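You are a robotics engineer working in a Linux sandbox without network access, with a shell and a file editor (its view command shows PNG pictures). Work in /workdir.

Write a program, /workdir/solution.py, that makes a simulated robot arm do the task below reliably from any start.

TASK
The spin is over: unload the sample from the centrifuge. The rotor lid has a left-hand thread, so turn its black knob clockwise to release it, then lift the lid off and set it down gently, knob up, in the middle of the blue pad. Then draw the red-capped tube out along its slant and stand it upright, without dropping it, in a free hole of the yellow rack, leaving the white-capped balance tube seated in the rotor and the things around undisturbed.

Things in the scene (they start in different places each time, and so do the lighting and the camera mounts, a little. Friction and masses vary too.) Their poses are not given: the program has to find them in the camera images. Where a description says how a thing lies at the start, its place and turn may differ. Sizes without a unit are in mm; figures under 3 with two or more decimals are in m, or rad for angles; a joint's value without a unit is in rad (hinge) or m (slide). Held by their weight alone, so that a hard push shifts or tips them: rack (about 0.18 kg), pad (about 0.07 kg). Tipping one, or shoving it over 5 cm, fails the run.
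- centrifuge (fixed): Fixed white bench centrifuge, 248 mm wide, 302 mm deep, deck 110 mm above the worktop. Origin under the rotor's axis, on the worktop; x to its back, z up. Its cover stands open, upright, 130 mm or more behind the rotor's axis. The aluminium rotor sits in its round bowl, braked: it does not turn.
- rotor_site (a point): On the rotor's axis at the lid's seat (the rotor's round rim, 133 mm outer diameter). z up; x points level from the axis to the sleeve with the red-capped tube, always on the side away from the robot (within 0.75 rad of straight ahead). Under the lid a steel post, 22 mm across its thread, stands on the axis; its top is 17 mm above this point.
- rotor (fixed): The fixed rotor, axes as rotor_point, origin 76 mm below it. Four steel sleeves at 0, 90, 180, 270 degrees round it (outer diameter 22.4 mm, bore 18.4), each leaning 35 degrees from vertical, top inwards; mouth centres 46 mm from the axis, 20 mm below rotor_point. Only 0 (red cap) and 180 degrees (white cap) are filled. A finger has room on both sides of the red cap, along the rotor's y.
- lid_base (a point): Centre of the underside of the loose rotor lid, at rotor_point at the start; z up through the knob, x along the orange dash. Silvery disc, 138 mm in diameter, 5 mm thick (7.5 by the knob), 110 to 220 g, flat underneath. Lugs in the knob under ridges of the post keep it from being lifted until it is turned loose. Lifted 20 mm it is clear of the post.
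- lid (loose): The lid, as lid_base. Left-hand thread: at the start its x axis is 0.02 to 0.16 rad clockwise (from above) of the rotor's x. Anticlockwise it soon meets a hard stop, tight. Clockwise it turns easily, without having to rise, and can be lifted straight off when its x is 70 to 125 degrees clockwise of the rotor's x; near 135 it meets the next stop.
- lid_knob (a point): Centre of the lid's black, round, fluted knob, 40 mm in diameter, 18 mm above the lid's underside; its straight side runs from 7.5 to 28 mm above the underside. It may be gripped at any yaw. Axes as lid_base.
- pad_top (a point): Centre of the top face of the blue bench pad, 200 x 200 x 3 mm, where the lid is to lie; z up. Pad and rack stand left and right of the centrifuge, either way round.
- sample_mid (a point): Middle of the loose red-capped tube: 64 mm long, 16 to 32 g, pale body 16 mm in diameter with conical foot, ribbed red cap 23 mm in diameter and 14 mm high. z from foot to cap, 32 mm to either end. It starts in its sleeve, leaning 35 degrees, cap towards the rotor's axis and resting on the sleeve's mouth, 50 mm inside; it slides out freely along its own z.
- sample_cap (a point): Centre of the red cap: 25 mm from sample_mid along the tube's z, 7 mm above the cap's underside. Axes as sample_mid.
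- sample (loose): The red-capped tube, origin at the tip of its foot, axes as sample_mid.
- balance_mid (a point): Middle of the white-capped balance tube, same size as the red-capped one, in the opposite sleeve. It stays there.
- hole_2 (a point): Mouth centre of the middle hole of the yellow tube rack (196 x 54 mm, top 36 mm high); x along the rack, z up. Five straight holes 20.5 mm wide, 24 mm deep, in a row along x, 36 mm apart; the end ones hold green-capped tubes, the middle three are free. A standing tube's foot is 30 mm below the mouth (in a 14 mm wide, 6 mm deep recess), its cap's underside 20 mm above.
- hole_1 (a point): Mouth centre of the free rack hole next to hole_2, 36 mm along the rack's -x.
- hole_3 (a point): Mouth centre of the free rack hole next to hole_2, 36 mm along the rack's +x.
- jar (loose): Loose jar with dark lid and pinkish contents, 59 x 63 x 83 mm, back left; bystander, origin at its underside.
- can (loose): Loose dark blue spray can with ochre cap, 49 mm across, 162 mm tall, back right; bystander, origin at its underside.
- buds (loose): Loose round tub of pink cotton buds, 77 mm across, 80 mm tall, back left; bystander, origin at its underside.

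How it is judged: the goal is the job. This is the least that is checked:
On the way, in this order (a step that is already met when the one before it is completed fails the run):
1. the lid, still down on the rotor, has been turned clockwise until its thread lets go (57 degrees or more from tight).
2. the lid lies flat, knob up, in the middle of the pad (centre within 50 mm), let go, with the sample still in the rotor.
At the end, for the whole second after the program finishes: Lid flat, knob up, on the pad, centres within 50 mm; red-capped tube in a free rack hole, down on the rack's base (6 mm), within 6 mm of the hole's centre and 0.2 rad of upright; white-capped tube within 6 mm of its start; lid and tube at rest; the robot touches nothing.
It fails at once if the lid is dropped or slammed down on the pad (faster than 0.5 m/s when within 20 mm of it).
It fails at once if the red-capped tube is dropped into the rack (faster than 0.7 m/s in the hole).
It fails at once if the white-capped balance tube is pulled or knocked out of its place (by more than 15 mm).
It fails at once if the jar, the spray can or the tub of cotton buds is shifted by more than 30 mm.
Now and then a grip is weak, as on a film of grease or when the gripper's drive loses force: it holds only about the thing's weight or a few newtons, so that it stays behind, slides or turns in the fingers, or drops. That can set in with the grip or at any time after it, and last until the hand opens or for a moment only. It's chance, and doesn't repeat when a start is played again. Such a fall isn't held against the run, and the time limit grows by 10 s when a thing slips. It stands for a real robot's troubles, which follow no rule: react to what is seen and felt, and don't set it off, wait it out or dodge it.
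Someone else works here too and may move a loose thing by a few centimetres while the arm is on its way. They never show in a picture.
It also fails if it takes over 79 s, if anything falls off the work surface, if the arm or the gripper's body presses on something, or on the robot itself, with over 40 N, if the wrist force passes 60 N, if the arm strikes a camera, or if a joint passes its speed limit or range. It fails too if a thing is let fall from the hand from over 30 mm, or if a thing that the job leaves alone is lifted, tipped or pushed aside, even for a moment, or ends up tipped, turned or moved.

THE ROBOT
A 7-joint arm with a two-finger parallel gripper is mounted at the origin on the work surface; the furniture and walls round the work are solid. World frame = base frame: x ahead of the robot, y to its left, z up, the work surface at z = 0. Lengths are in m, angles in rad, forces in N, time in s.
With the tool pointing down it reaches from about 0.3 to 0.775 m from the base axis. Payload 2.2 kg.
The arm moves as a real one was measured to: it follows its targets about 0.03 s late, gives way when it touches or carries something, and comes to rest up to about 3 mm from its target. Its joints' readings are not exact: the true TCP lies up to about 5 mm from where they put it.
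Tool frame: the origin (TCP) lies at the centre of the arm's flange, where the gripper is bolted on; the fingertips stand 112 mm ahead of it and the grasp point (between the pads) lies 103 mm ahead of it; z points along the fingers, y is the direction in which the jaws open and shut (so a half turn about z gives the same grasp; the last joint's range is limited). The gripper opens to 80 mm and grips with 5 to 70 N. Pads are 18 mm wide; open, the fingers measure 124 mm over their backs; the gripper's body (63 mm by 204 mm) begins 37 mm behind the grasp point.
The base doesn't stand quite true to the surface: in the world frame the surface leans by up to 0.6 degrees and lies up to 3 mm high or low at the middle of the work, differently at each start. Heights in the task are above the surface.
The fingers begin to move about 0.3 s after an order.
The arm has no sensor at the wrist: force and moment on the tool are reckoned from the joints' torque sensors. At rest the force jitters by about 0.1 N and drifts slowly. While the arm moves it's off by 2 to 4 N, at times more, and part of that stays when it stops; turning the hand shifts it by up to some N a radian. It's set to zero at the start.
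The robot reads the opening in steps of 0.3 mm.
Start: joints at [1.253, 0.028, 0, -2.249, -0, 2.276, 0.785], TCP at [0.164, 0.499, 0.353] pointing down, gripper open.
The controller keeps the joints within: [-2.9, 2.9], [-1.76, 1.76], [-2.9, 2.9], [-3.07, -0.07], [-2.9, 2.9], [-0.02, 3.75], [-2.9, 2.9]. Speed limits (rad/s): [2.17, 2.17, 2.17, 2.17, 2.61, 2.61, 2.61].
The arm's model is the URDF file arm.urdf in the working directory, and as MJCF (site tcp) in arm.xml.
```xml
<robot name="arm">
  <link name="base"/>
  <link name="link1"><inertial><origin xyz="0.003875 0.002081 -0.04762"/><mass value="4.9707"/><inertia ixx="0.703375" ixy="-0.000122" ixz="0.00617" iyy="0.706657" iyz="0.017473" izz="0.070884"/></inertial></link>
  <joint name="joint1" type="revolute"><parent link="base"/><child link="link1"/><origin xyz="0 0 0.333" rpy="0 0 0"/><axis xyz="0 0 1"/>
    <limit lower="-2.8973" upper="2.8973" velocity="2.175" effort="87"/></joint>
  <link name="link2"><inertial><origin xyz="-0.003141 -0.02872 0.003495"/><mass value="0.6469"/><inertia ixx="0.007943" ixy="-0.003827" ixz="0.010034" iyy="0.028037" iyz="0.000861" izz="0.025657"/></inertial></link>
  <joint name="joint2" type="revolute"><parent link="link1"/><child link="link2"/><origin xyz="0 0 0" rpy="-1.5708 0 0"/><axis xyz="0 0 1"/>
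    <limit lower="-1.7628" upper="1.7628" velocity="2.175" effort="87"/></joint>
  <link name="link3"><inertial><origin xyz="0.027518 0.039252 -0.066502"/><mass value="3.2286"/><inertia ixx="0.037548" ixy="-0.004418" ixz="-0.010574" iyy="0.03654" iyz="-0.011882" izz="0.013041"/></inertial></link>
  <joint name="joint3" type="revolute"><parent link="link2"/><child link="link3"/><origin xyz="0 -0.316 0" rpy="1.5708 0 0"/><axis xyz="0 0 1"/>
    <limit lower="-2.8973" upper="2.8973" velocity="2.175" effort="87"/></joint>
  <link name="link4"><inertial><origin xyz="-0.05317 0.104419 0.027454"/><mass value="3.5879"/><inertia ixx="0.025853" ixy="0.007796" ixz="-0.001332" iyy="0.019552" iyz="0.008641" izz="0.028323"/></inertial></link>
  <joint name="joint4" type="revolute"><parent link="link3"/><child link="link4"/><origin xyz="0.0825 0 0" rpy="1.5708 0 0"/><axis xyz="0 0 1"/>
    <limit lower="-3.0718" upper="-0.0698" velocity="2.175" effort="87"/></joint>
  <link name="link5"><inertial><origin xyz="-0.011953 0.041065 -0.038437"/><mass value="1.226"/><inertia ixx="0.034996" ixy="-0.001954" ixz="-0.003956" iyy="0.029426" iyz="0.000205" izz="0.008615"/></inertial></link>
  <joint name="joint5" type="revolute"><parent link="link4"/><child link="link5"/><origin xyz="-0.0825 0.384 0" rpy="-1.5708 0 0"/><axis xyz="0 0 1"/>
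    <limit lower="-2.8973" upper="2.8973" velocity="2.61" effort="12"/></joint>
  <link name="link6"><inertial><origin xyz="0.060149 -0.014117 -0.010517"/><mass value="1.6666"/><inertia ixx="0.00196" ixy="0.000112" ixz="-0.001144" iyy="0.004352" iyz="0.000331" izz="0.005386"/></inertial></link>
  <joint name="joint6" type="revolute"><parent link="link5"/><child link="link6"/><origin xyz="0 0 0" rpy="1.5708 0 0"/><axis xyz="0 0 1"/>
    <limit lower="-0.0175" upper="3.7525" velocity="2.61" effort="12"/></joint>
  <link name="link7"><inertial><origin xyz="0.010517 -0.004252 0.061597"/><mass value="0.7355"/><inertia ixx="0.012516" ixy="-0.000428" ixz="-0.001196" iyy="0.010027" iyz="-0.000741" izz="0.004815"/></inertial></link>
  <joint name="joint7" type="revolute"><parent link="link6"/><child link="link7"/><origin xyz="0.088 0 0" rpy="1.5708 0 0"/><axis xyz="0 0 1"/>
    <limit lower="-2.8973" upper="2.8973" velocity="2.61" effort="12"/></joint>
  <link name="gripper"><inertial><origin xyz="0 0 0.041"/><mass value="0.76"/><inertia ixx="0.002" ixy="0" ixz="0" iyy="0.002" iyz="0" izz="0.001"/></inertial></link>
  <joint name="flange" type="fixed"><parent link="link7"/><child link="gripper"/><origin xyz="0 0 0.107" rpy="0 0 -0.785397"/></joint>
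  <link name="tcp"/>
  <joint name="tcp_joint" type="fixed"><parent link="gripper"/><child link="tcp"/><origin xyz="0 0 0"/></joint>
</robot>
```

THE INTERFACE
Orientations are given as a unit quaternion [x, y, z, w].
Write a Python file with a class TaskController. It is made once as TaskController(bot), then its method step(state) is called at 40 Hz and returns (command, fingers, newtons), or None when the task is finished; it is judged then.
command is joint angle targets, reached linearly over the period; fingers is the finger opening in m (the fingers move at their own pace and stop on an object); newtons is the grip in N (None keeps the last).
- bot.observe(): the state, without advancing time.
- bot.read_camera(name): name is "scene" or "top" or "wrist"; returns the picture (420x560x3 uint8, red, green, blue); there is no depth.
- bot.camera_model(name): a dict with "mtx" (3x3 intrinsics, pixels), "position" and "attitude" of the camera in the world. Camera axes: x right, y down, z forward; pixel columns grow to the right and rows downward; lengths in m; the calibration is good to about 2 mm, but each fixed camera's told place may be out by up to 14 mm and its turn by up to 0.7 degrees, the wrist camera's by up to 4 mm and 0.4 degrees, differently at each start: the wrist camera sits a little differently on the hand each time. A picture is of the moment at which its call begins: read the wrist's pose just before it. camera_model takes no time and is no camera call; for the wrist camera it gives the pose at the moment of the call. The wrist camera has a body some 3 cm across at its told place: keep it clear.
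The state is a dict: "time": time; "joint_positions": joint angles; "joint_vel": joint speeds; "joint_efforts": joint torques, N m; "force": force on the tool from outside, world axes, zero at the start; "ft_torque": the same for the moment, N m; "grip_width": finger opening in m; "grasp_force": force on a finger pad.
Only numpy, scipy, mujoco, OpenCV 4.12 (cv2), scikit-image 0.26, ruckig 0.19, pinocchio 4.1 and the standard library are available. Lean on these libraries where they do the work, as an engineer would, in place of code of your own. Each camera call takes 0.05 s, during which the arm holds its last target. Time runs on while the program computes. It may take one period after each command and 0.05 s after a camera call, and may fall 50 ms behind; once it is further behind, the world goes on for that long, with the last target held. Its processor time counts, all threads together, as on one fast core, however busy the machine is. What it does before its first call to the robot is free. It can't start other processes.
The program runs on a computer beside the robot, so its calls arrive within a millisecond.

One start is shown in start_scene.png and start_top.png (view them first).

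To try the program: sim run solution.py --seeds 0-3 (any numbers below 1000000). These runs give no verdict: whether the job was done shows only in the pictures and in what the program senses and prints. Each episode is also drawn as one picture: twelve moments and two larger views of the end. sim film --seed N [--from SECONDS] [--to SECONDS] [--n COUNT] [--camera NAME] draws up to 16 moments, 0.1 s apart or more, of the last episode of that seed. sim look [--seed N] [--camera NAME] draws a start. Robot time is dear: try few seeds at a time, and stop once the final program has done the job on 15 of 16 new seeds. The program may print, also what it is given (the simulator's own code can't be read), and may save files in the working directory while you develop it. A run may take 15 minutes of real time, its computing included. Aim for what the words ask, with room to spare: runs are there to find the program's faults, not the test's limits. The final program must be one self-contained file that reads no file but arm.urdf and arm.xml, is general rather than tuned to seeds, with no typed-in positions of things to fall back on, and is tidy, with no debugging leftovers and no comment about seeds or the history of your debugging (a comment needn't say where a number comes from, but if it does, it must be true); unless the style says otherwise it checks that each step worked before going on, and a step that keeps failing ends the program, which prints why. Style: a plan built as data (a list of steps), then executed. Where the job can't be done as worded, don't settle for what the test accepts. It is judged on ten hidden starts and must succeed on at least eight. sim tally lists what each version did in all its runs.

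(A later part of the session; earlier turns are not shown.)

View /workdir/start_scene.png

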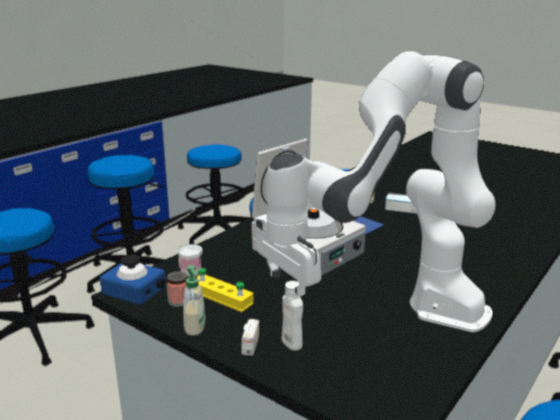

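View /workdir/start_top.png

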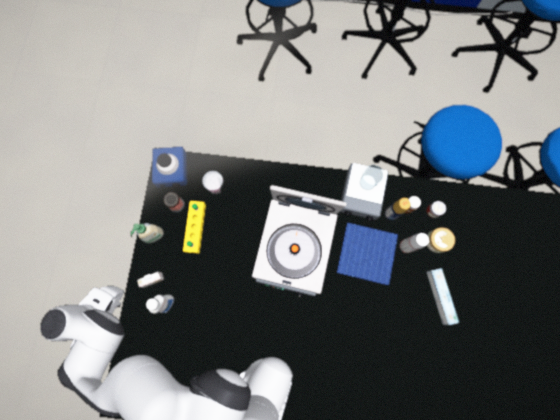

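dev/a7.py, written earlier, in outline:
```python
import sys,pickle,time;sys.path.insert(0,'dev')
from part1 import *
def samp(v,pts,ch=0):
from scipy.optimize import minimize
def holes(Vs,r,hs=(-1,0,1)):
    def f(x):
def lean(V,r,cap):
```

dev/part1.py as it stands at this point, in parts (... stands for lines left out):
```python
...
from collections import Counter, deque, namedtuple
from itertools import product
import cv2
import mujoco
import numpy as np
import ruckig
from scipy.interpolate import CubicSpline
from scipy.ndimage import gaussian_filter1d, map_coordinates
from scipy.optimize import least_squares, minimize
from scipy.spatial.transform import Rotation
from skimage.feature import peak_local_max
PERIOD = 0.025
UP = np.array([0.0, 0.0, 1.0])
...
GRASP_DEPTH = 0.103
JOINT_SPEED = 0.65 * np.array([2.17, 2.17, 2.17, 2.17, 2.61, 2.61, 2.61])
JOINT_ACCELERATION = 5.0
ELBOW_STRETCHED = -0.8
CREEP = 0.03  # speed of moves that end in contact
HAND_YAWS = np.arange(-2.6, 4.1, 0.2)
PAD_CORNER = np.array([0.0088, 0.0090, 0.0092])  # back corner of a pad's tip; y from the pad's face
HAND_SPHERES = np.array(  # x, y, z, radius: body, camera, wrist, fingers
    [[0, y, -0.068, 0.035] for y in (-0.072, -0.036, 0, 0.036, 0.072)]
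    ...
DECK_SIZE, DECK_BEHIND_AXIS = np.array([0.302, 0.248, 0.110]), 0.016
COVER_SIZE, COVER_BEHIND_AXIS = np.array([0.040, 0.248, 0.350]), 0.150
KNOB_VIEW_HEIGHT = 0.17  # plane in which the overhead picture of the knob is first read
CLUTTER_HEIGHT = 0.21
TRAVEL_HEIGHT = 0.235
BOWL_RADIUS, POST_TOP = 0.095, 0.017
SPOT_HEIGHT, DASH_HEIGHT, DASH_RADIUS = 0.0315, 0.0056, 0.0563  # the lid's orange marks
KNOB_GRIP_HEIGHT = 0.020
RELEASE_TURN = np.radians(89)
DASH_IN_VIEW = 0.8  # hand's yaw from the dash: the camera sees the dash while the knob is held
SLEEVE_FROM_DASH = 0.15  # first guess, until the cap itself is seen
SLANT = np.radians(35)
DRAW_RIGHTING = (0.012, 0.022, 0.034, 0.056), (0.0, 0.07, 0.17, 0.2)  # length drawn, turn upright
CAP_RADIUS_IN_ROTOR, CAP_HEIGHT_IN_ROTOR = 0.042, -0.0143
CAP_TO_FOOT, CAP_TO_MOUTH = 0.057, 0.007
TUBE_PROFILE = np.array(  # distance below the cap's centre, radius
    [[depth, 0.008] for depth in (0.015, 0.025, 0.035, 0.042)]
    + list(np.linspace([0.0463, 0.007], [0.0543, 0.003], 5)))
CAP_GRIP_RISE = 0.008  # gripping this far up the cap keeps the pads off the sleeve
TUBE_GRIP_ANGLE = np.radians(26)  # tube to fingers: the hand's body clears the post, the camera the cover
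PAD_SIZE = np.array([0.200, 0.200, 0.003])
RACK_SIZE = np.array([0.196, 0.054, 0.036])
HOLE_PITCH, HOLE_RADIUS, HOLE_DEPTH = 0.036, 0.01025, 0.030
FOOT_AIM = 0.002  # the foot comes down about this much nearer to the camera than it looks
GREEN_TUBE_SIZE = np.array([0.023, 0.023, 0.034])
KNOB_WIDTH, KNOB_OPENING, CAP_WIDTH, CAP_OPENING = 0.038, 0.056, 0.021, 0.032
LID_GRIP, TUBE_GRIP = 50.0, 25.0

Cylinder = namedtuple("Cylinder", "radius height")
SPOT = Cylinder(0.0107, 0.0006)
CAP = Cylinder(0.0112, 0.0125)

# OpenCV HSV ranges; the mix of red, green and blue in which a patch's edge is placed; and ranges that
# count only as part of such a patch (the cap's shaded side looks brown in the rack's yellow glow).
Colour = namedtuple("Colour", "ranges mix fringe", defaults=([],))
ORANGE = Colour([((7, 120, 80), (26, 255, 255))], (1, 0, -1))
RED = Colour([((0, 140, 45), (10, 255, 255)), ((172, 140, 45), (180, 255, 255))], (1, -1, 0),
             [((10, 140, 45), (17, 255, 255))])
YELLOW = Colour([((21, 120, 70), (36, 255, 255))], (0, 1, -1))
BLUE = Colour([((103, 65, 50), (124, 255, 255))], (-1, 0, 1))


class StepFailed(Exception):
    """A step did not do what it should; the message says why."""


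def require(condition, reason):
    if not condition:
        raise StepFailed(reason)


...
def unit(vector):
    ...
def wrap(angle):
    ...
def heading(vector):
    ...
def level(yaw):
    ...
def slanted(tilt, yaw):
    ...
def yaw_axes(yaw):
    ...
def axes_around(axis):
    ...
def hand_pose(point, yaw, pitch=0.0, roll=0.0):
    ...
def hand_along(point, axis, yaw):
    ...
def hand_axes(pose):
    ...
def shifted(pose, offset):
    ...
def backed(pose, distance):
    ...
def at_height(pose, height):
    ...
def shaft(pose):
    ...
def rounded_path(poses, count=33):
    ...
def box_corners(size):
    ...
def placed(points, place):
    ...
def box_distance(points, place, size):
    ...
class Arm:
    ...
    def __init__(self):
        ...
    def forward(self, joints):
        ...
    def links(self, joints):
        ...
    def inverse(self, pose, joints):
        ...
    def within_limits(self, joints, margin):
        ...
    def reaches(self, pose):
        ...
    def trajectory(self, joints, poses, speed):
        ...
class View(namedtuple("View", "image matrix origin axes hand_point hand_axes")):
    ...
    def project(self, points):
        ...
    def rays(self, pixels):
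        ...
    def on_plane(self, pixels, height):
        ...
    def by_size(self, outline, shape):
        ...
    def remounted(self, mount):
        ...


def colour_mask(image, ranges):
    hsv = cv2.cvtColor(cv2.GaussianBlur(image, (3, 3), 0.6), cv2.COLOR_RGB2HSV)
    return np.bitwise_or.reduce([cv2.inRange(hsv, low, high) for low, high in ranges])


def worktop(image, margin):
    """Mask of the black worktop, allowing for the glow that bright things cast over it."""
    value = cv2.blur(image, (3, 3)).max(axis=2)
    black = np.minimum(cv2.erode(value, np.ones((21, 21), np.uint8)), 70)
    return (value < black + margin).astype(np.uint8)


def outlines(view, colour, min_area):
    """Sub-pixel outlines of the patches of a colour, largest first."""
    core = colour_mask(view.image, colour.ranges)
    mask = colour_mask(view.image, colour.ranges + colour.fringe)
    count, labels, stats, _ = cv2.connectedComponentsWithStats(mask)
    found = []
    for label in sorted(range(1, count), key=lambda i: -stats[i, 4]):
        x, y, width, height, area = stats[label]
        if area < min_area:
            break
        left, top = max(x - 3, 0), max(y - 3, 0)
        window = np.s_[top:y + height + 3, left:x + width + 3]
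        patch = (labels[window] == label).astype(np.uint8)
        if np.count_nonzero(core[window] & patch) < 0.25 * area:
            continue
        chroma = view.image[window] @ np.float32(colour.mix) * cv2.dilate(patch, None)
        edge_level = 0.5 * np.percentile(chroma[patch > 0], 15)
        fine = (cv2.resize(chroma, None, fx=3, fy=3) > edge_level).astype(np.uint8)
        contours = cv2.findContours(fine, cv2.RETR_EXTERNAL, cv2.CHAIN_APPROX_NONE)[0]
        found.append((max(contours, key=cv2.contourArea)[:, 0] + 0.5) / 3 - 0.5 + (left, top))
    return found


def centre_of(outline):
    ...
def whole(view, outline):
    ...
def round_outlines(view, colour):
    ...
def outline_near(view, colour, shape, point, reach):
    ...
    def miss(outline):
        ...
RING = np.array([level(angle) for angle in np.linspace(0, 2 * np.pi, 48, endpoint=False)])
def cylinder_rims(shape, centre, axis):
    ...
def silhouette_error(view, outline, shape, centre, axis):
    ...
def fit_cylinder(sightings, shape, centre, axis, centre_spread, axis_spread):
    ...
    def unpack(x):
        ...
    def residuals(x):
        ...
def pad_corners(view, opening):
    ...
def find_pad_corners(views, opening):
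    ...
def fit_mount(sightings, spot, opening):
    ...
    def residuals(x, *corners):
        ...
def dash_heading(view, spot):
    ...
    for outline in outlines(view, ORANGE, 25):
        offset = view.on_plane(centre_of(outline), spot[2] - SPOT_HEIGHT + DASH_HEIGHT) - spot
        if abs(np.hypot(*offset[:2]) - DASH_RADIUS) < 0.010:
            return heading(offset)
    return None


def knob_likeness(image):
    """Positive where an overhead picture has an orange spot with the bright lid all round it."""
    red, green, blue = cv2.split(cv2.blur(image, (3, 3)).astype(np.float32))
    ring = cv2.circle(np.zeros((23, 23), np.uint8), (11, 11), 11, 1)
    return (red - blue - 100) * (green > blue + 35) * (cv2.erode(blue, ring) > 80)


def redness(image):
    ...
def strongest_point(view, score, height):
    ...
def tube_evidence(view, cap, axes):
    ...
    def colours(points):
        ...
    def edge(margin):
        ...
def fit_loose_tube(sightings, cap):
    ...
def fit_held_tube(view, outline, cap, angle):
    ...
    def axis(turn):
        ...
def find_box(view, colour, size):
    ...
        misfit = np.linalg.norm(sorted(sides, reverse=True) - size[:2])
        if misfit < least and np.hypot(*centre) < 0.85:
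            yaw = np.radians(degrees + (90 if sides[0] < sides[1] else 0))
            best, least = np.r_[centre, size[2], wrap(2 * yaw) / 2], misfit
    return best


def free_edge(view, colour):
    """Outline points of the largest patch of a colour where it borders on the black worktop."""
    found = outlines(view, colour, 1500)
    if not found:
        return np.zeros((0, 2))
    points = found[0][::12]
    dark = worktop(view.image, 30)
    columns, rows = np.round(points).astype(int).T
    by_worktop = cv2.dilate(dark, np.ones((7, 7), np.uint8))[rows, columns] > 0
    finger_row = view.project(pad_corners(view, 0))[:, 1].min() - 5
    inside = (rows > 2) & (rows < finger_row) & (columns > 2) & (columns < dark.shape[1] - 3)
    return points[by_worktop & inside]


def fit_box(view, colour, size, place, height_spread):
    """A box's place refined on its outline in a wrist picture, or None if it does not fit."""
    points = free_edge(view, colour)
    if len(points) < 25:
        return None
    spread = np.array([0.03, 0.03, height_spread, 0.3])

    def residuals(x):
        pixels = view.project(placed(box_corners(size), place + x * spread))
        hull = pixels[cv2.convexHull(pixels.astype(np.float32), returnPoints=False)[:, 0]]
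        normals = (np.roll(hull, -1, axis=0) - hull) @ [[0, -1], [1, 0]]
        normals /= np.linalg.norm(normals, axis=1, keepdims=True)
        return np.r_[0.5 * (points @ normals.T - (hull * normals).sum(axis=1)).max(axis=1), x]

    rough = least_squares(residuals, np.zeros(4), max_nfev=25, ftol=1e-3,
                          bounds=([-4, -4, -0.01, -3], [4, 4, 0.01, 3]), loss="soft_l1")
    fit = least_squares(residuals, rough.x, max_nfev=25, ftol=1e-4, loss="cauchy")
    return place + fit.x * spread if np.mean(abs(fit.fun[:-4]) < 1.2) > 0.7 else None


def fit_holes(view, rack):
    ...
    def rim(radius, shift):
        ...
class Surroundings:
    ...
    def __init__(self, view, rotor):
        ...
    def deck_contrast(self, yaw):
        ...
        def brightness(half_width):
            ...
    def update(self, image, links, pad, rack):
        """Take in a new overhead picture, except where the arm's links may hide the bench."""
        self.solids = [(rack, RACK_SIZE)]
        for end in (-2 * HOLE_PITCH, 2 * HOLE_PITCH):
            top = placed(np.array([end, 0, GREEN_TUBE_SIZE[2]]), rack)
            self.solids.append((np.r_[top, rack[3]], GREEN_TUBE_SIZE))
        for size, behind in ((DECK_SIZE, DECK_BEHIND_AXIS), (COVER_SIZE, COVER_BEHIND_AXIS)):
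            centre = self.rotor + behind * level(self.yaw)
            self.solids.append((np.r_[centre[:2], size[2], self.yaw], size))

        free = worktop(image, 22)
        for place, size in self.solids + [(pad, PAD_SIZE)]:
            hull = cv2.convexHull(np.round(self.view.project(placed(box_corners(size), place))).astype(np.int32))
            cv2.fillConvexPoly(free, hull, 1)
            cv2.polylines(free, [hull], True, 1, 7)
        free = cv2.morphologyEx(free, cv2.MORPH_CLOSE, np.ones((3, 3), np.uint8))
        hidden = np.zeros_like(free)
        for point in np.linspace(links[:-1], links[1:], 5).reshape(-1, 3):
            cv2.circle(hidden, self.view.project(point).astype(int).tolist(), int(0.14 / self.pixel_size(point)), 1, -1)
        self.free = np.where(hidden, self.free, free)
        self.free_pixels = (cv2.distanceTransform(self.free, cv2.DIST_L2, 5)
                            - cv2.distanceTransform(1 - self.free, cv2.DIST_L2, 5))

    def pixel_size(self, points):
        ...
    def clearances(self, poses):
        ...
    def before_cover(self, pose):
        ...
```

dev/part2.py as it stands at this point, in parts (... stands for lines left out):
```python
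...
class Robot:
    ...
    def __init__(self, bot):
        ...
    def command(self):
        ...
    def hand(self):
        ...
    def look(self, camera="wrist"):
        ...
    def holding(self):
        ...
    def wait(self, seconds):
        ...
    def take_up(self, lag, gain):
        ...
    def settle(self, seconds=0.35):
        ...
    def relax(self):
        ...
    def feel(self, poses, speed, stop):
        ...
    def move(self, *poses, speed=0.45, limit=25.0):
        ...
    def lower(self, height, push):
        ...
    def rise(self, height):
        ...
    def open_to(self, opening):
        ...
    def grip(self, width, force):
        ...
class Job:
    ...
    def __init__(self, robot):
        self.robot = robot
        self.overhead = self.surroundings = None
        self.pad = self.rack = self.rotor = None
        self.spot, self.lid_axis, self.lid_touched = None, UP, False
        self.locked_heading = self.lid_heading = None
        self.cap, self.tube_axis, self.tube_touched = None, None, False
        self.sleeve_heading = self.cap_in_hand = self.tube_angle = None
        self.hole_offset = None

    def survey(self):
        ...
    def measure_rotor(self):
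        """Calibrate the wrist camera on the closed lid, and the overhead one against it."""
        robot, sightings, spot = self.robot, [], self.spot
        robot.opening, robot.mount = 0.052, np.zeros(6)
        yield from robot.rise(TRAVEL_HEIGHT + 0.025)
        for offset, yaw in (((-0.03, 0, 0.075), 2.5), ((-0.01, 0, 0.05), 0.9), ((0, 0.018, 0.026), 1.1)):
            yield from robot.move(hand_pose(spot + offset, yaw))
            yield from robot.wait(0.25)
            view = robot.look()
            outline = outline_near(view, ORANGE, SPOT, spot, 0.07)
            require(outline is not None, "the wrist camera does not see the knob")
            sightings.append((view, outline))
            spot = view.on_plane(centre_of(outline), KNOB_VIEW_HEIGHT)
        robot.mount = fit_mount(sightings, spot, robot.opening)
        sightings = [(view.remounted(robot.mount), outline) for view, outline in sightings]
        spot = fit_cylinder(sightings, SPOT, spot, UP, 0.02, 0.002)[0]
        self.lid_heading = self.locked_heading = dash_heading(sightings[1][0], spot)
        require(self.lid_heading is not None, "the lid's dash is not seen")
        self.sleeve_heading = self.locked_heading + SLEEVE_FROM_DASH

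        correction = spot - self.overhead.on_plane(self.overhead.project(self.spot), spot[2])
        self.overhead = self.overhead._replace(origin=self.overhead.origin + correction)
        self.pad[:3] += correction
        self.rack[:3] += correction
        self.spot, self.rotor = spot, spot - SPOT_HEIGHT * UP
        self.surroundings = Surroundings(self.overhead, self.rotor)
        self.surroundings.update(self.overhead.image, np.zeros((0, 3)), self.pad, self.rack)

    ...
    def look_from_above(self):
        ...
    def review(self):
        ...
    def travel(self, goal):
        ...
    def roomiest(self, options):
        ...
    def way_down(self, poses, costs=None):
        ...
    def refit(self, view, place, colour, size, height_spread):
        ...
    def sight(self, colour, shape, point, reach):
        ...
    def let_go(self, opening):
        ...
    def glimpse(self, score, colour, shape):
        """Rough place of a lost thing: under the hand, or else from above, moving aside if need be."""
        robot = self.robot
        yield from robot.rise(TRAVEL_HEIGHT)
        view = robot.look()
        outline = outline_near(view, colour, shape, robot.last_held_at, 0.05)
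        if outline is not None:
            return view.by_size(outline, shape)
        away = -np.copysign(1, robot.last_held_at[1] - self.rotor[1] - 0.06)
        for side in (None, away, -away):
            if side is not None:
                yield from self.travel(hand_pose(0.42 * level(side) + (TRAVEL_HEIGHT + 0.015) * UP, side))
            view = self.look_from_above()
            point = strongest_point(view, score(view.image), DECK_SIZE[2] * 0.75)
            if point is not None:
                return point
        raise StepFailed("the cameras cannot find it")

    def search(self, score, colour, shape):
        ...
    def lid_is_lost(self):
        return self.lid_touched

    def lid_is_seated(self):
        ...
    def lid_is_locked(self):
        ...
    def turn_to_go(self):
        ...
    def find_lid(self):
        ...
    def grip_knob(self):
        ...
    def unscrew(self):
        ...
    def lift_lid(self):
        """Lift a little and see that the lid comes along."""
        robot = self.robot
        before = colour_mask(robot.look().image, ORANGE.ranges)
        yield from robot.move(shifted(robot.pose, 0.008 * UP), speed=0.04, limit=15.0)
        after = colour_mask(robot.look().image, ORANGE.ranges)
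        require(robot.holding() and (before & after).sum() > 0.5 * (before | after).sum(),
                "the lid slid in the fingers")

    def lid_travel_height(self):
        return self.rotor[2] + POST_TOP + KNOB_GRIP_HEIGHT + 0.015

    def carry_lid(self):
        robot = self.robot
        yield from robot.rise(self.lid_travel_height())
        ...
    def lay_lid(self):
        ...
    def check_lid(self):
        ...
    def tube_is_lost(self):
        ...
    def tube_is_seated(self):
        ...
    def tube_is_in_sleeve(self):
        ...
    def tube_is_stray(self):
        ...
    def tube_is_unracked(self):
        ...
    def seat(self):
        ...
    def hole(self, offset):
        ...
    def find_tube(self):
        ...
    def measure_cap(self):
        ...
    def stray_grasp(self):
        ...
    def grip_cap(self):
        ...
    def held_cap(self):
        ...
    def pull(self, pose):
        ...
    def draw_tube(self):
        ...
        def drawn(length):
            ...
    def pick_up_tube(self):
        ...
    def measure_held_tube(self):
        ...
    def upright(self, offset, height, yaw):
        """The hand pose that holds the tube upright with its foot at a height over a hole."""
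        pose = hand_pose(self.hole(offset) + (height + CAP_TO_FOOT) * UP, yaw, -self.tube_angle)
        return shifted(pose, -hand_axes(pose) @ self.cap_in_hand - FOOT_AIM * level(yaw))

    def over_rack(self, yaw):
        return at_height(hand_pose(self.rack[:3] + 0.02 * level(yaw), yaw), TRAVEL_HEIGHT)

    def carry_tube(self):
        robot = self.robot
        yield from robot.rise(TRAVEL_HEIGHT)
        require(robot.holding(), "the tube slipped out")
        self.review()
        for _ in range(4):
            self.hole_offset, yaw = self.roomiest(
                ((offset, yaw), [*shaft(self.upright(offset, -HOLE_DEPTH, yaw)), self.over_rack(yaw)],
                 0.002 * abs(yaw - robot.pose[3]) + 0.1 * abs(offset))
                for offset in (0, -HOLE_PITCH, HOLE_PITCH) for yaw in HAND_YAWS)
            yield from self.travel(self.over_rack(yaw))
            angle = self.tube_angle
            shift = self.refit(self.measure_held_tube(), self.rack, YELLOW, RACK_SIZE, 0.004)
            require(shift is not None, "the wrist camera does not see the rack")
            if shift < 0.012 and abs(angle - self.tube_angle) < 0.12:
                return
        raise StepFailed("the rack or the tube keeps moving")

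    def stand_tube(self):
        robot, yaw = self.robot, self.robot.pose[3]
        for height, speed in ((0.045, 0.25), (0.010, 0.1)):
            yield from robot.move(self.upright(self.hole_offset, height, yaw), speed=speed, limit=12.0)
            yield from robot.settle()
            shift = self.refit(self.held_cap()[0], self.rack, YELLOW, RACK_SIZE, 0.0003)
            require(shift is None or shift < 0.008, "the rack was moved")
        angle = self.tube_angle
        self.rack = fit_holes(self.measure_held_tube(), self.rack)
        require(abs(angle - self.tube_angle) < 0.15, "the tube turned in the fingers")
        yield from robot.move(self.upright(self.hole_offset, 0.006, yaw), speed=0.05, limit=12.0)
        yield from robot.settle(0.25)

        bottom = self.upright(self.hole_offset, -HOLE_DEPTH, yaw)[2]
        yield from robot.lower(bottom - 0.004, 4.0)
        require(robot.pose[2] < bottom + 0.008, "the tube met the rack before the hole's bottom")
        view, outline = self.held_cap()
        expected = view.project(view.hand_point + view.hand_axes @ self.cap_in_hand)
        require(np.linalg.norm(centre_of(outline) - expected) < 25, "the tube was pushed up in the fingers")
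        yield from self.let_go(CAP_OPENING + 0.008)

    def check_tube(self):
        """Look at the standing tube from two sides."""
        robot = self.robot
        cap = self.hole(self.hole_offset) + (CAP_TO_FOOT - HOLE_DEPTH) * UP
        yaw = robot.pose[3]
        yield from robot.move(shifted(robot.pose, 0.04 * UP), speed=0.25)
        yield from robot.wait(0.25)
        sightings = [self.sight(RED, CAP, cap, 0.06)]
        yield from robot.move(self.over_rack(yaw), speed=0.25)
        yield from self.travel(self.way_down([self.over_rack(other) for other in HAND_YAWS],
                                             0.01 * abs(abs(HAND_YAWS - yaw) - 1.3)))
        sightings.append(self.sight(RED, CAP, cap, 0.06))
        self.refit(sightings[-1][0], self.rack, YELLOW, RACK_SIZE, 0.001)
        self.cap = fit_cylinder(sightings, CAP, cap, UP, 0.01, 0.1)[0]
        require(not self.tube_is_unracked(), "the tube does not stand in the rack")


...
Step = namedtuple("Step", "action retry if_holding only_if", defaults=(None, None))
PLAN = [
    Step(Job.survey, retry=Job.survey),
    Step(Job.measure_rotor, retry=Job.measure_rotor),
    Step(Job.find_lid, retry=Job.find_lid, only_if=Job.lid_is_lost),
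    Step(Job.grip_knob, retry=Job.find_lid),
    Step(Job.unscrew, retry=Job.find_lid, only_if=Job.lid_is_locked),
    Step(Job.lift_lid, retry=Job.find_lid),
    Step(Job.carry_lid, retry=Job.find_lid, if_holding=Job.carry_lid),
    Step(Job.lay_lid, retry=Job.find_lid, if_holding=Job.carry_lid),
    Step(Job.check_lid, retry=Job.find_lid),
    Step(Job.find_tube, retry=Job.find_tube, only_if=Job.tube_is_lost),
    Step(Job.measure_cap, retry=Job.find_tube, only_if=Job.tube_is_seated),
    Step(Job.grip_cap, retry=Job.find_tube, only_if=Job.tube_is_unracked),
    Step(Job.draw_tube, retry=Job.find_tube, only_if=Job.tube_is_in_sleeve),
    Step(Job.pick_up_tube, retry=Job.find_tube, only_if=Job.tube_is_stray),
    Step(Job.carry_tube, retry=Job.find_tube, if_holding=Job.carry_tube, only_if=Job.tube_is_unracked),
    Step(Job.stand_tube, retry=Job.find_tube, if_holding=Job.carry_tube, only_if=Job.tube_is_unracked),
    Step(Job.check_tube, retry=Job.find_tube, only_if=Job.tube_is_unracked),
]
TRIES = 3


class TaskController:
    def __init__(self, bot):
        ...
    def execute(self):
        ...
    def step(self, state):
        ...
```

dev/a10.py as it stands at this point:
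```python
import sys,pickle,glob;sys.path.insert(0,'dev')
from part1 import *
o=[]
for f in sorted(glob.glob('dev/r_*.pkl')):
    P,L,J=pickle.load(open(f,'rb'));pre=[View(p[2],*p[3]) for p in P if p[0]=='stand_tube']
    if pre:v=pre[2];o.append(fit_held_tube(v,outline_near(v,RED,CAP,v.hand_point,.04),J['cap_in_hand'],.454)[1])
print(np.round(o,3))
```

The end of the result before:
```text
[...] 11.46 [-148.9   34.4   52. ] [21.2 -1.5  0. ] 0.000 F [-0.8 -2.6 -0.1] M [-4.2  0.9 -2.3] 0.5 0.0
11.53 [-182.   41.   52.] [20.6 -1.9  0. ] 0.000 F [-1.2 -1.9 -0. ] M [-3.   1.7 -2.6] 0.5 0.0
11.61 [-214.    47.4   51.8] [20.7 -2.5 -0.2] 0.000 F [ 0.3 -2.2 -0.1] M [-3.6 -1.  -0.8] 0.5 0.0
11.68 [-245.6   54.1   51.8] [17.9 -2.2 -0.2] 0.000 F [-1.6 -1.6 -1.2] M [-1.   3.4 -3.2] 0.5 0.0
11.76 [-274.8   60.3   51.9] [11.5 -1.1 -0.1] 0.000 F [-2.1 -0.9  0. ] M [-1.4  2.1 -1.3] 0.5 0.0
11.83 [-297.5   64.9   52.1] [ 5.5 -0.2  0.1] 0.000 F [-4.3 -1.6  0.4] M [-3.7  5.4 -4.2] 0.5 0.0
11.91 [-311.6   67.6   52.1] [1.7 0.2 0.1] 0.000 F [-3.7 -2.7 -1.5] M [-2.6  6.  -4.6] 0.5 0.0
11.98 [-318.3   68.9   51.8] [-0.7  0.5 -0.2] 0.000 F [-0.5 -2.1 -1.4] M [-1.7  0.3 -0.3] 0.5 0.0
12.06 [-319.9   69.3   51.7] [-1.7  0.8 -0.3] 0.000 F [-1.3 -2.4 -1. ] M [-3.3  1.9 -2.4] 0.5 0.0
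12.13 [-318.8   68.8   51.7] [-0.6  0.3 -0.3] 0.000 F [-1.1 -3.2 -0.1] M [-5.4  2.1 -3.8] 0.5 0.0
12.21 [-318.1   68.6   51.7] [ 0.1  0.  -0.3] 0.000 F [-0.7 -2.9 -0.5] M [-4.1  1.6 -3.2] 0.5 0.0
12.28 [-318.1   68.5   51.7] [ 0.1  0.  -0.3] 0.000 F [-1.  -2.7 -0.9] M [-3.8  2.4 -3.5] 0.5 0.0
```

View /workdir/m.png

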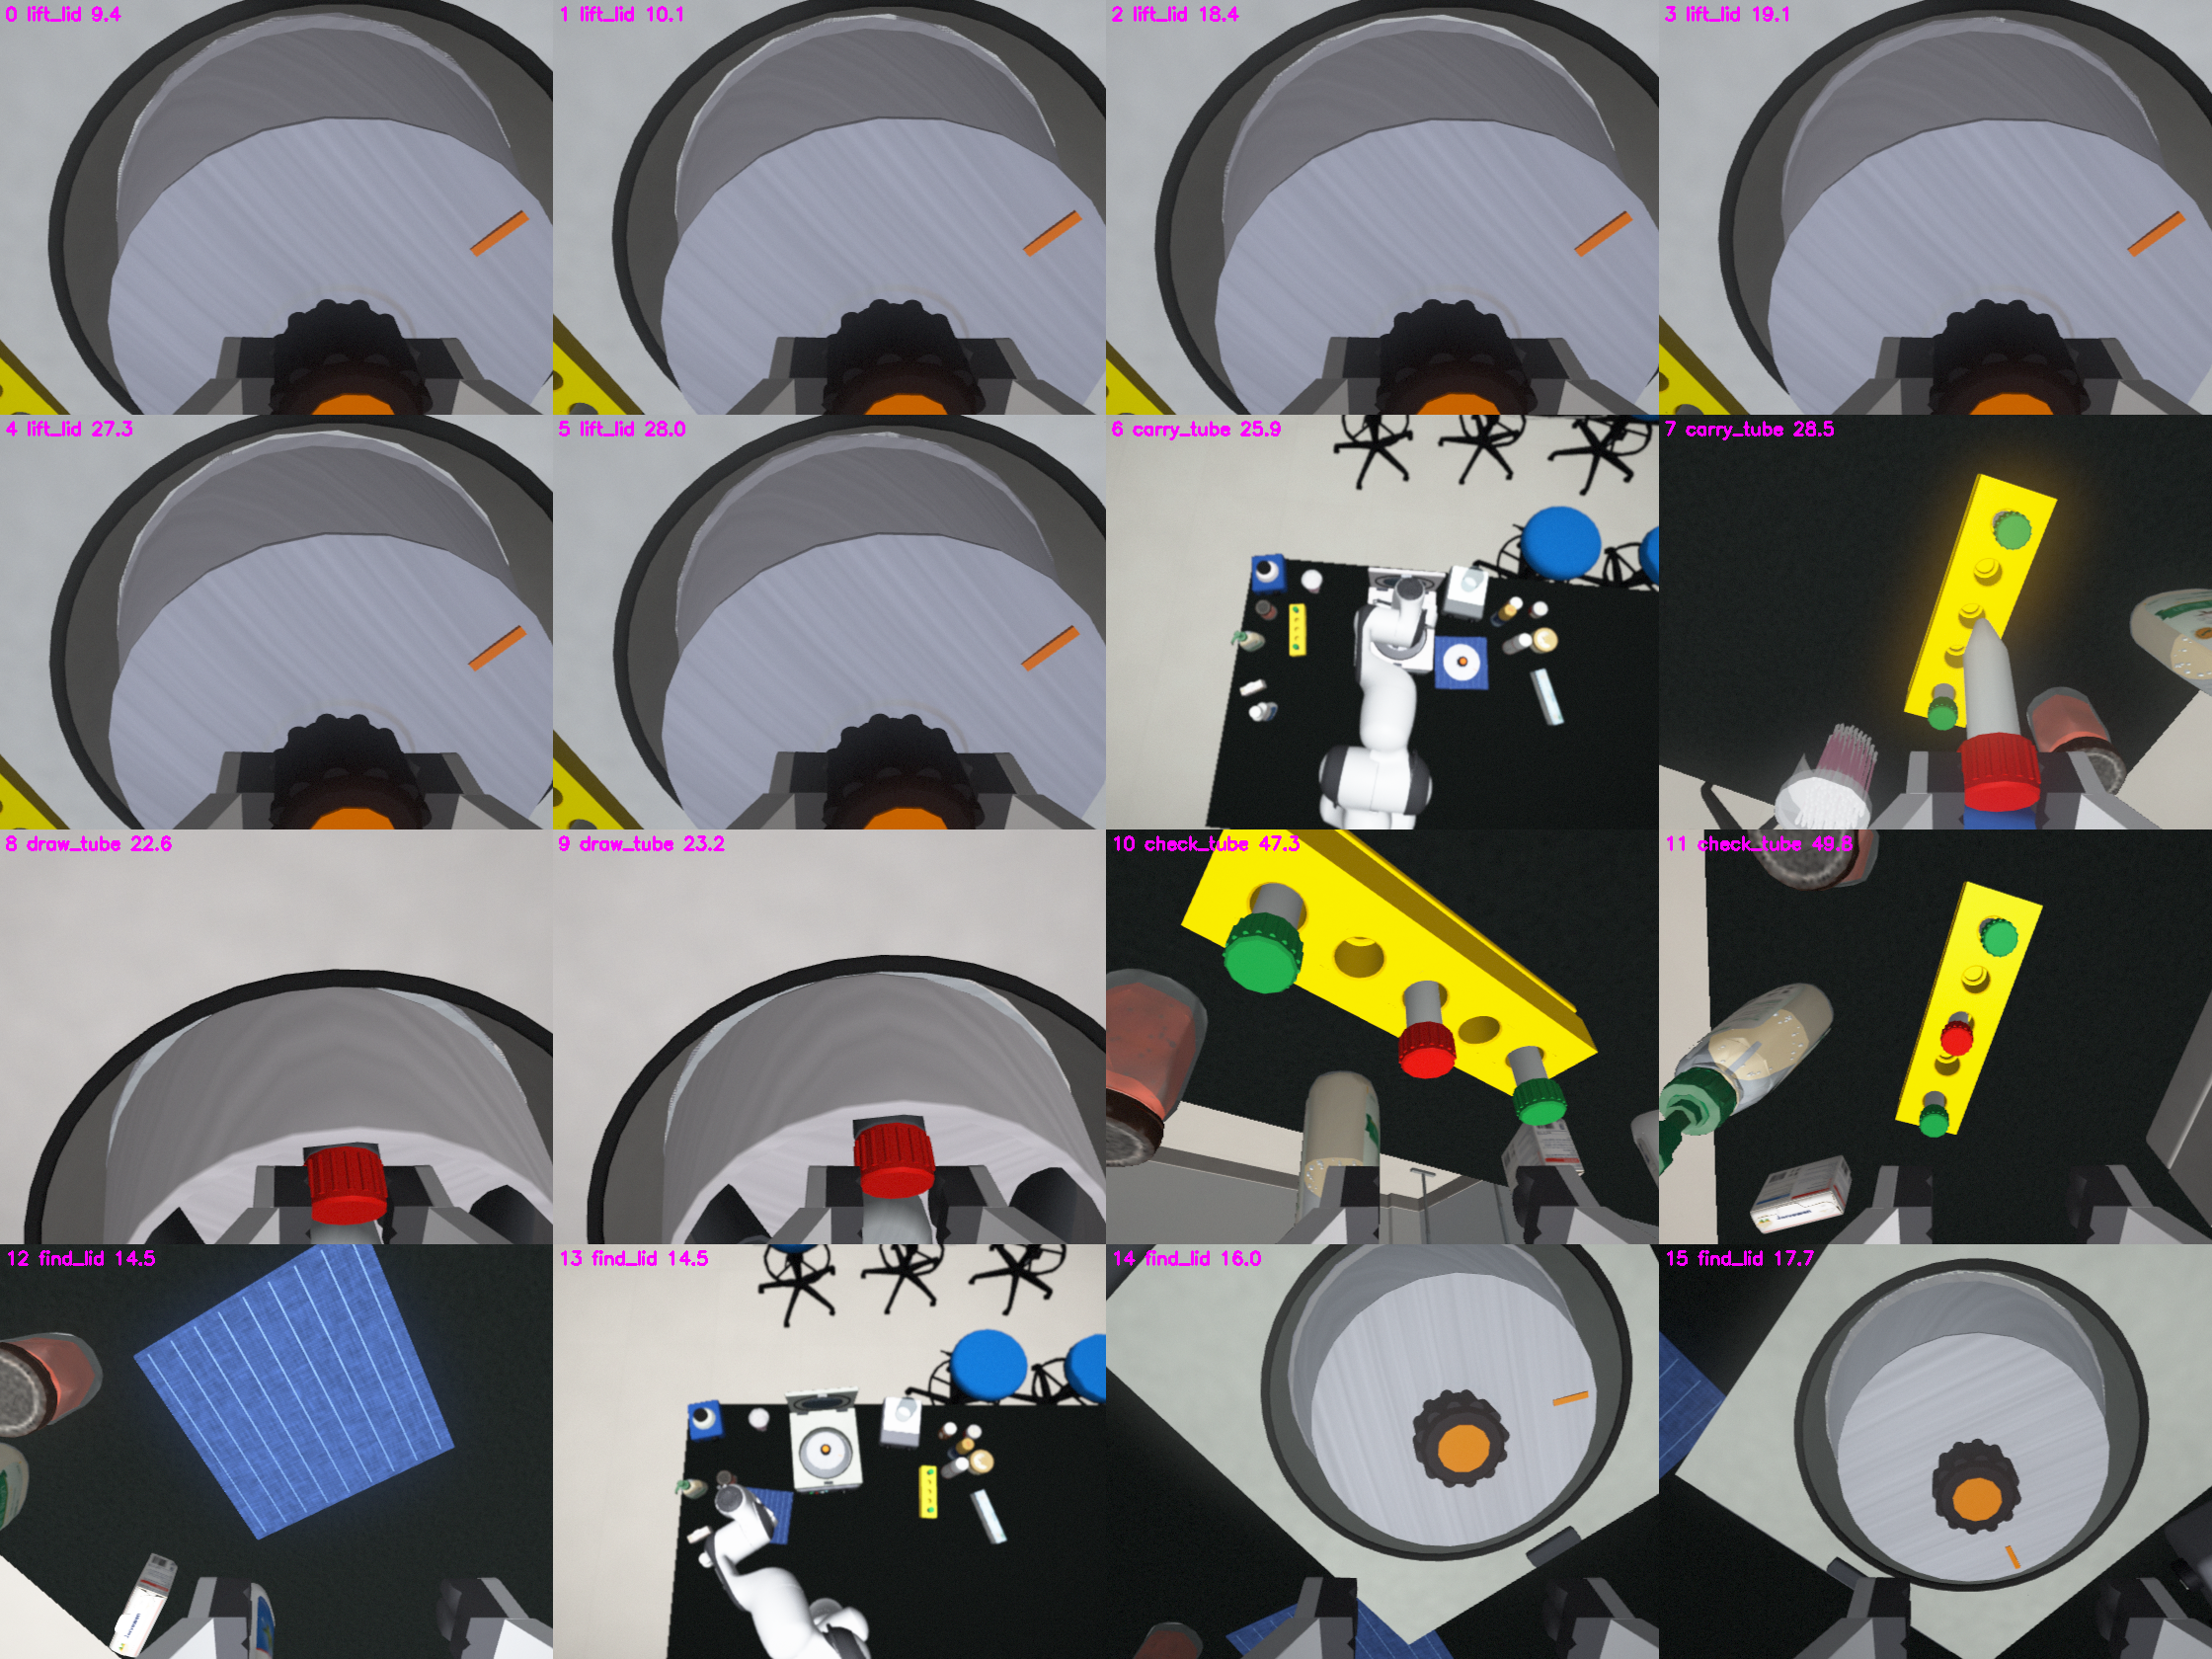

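```bash
cd /workdir; python3 - <<'E'
def rep(a,b):
    global s
    assert a in s,a
    s=s.replace(a,b)
s=open('dev/part1.py').read()
a=s.index('# OpenCV HSV');b=s.index('\n\nclass StepFailed')
s=s[:a]+'''# ranges: OpenCV HSV. A patch's edge lies where a `mix` of red, green and blue falls to a share of a
# percentile of its values inside (`edge`). `fringe` ranges count only as part of such a patch: the
# cap's shaded side looks brown in the rack's yellow glow.
Colour = namedtuple("Colour", "ranges mix edge fringe", defaults=((0.5, 15), []))
ORANGE = Colour([((7, 120, 80), (26, 255, 255))], (1, 0, -1), edge=(0.5, 50))
RED = Colour([((0, 140, 45), (10, 255, 255)), ((172, 140, 45), (180, 255, 255))], (1, -1, 0),
             fringe=[((10, 140, 45), (17, 255, 255))])
YELLOW = Colour([((21, 120, 70), (36, 255, 255))], (0, 1, -1), edge=(0.5, 40))
YELLOW_TOP = Colour(YELLOW.ranges, (0, 1, 0), edge=(0.78, 90))
BLUE = Colour([((103, 65, 50), (124, 255, 255))], (-1, 0, 1), edge=(0.5, 50))
PALE_OR_GREEN = [((0, 0, 90), (180, 60, 255)), ((42, 100, 60), (85, 255, 255))]
'''+s[b:]
rep("0.5 * np.percentile(chroma[patch > 0], 15)","colour.edge[0] * np.percentile(chroma[patch > 0], colour.edge[1])")
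a=s.index('def free_edge');b=s.index('def fit_box')
s=s[:a]+'''def free_edge(view, colour):
    """Outline points of the large patches of a colour, except where something lies over them."""
    points = np.vstack([np.zeros((0, 2))] + outlines(view, colour, 1500)[:1])[::12]
    height, width = view.image.shape[:2]
    columns, rows = np.round(points).astype(int).T
    covered = cv2.dilate(colour_mask(view.image, PALE_OR_GREEN), np.ones((7, 7), np.uint8))[rows, columns] > 0
    finger_row = view.project(pad_corners(view, 0))[:, 1].min() - 5
    inside = (rows > 2) & (rows < finger_row) & (columns > 2) & (columns < width - 3)
    return points[inside & ~covered]


'''.replace("height, width = view.image.shape[:2]","width = view.image.shape[1]").replace("large patches","largest patch").replace("over them","over it")+s[b:]
rep("def worktop(image, margin)","def worktop(image)");rep("black + margin","black + 22");rep("worktop(image, 22)","worktop(image)")
rep("HOLE_PITCH, HOLE_RADIUS","RACK_TOP = RACK_SIZE * [1, 1, 0]\nHOLE_PITCH, HOLE_RADIUS")
open('dev/part1.py','w').write(s)
s=open('dev/part2.py').read()
rep('''        before = colour_mask(robot.look().image, ORANGE.ranges)
''','''        view = robot.look()
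        marks = np.argwhere(colour_mask(view.image, ORANGE.ranges))
        offsets = view.on_plane(marks[:, ::-1].astype(float), view.hand_point[2] - 0.015) - view.hand_point
        marks = marks[np.linalg.norm(offsets[:, :2], axis=1) < LID_RADIUS]
''')
rep('''        after = colour_mask(robot.look().image, ORANGE.ranges)
        require(robot.holding() and (before & after).sum() > 0.5 * (before | after).sum(),
                "the lid slid in the fingers")
''','''        require(robot.holding() and len(marks), "the lid slipped out")
        still_orange = colour_mask(robot.look().image, ORANGE.ranges)[tuple(marks.T)] > 0
        require(still_orange.mean() > 0.4, "the lid slid in the fingers")
''')
# compare the lid's marks as a whole, before and after
a=s.index("        view = robot.look()\n        marks =");b=s.index("    def lid_travel_height")
s=s[:a]+'''        before = held_lid_marks(robot.look())
        yield from robot.move(shifted(robot.pose, 0.008 * UP), speed=0.04, limit=15.0)
        after = held_lid_marks(robot.look())
        require(robot.holding() and (before & after).sum() >= 0.5 * (before | after).sum(),
                "the lid slid in the fingers")

'''+s[b:]
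open('dev/part2.py','w').write(s)
s=open('dev/part1.py').read()
rep("def knob_likeness",'''def held_lid_marks(view):
    """Mask of the orange marks on a lid that is in the hand."""
    rim = view.hand_point + (LID_RADIUS * RING + (KNOB_GRIP_HEIGHT - DASH_HEIGHT) * UP) @ view.hand_axes.T
    marks = colour_mask(view.image, ORANGE.ranges)
    return marks & cv2.fillConvexPoly(np.zeros_like(marks), view.project(rim).astype(np.int32), 1)


def knob_likeness''')
rep("KNOB_GRIP_HEIGHT = 0.020","LID_RADIUS, KNOB_GRIP_HEIGHT = 0.069, 0.020")
open('dev/part1.py','w').write(s)
E
cat > dev/a11.py <<'E'
from a7 import *
import glob
np.set_printoptions(precision=1,formatter={'float':lambda x:'%4.1f'%x})
for f in sorted(glob.glob('dev/r_*.pkl')):
    P,L,J=pickle.load(open(f,'rb'));V=[(p[0],View(p[2],*p[3])) for p in P if p[1]=='wrist']
    if 'lid_touched' not in J:continue
    l=[held_lid_marks(v) for n,v in V if n=='lift_lid'];print(f,'iou',['%.2f'%((a&b).sum()/(a|b).sum()) for a,b in zip(l[::2],l[1::2])],'pad',[None if (x:=fit_box(v,BLUE,PAD_SIZE,J['pad']+[.025,.025,0,.1],.001)) is None else round(np.linalg.norm((x-J['pad'])[:2])*1e3) for n,v in V if n in('carry_lid','lay_lid','check_lid')])
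    R=[v for n,v in V if n=='carry_tube'][-1:];pre=[v for n,v in V if n=='stand_tube'][:2];post=[v for n,v in V if n=='check_tube'][-1:]
    if not R:continue
    r=holes(R+pre,J['rack']) if pre else J['rack'];A=yaw_axes(heading(R[0].hand_axes[:,0]))
    for c,sz in((YELLOW,RACK_SIZE),(YELLOW_TOP,RACK_TOP)):
        print('   ',*[None if (x:=fit_box(v,c,sz,r+([.025,-.025,.003,.15] if v is R[0] else 0),.004 if v is R[0] else .0003)) is None else (x-r)[:3]@A*1e3 for v in R+pre+post])
    if post:print('    cap',(J['cap']-r[:3])@A*1e3)
E
python3 dev/a11.py
```

```text
dev/r_02251.pkl iou ['0.95'] pad [4, 4, 5]
    None
    None
dev/r_08465.pkl iou ['0.98', '0.97'] pad [3, 3, 3]
    [-3.2  3.9 -15.6] [-24.9 -7.9 -16.2] None None
    [-0.5 -0.2 -1.5] [-1.9 -0.6 -0.0] [-0.8 -0.3  0.1] [-0.4 -0.3 -1.0]
    cap [-5.4 -3.1 27.1]
dev/r_21137.pkl iou ['0.97'] pad [15, 4, 25, 5]
    [ 0.4  1.0 -0.7] [-0.9  0.4 -0.1] [-1.4  0.2 -0.2] [ 0.9  0.5 -0.1]
    [ 0.6  0.5 -0.9] [-0.2  0.3  0.0] None [ 0.3  1.0 -0.2]
    cap [-8.1  1.1 25.9]
dev/r_27596.pkl iou ['0.98'] pad [1, 2, 0]
    None [-1.2  0.5  0.1] [-1.4  1.3 -0.2] [ 1.0 -1.2  0.1]
    [ 0.7 -1.0 -0.5] [-0.7  0.3  0.0] [-1.8  1.4 -0.9] [ 0.9 -1.2 -0.1]
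    cap [-6.4 -1.4 27.6]
dev/r_28721.pkl iou ['0.99', '0.42', '1.00'] pad [3, 4, 3, 4]
    [-2.2 -7.7 -20.4] [-40.5  2.4 -26.5] [-52.9  3.7 -26.5] [ 0.4  0.3 -0.0]
    [ 0.2 -0.3 -0.7] [-1.1  0.1  0.1] [-0.5 -0.1  0.3] [ 0.0 -0.0 -0.1]
    cap [ 2.9 -6.0 27.3]
dev/r_44127.pkl iou ['1.00', '1.00', '1.00'] pad []
dev/r_44776.pkl iou ['0.98'] pad [7, 6, 7]
    [-0.8  0.5 -0.2] [-1.3  0.4  0.3] [-1.4  0.4  0.2] [ 1.1  0.0  0.1]
    [-0.1  0.3 -0.3] [-0.5  0.2  0.3] [-0.5 -0.1  0.3] [ 1.1  0.2 -0.1]
    cap [427.0 -22.9 81.8]
dev/r_47520.pkl iou ['0.99'] pad [6, 6, 5, 7]
    [-5.2  6.3 -21.5] None None [ 1.0  0.1 -0.3]
    [ 0.3  0.2 -0.7] [-0.5  0.3  0.0] [-0.5  0.1  0.1] [ 0.3  0.3 -0.1]
    cap [-3.6 -3.3 27.7]
dev/r_66309.pkl iou ['0.96'] pad [0, 0, 0]
    [ 1.2 -2.0 -0.1] [-1.0 -0.4 -0.1] [-1.3 -0.4 -0.1] [ 1.2 -0.7 -0.1]
    [ 1.2 -1.6 -0.3] [-0.4 -0.2  0.1] [-0.4 -0.2  0.1] [ 0.9 -1.2 -0.1]
    cap [ 2.8 -4.0 27.8]
dev/r_71380.pkl iou ['0.89'] pad [4, 4, 3, 4]
    [ 0.2  0.7 -1.6] [-7.1 -1.3 -5.1] [-9.4 -1.7 -5.3] [ 0.8  0.6 -0.1]
    [ 0.6  0.3 -1.3] [ 1.0  0.6  0.1] None [ 0.4  0.7 -0.1]
    cap [-6.5  1.1 26.9]
dev/r_77409.pkl iou ['1.00'] pad [5, 6, 5]
    [-26.4  8.8 -51.0] None [-2.9  1.6  0.3] [ 1.9 -1.9  0.0]
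    [ 0.5 -1.1 -4.0] [-4.4  2.1 -1.1] [-9.4  4.3 -1.1] [ 1.7 -1.7 -2.0]
    cap [ 5.0  1.3 27.8]
dev/r_79665.pkl iou ['0.99'] pad [6, 6, 6]
    [ 0.5 -3.4 -9.8] [-33.8  0.3 -22.4] None [ 4.1  3.5 -12.4]
    [ 1.3 -0.3 -0.9] [-1.2  0.0 -0.2] None [ 1.6 -0.1 -0.1]
    cap [-2.8  0.1 28.6]
dev/r_91388.pkl iou ['0.98'] pad [6, None, 6]
    [-0.4 -0.4  2.2] [-1.5 -0.6  0.8] [-2.0 -0.7  0.4] [ 0.6  0.6  0.1]
    [-0.6 -0.3 -0.8] [-2.2 -0.7 -0.1] None [ 0.7  0.3 -0.1]
    cap [ 2.3 -3.8 28.0]
dev/r_96320.pkl iou ['0.97'] pad [2, 2, 2]
    [-5.8  7.6 -23.8] None None [ 2.1 -0.6 -2.1]
    [ 0.5  0.5 -0.3] [-0.0  0.8  0.1] [-0.0  0.6  0.2] [ 1.1  0.1 -0.1]
    cap [-3.4  1.0 28.6]
dev/r_98297.pkl iou ['0.94'] pad [7, 6, 7]
    [-0.8  0.7 -0.4] [-1.3  0.9  0.1] [-1.2  1.1  0.1] [-0.6  0.9 -0.1]
    [ 0.1  0.5 -0.3] [-0.3  0.6  0.3] [-0.3  0.5  0.4] [ 0.2  0.7 -0.1]
    cap [-5.5 -4.1 27.3]
```

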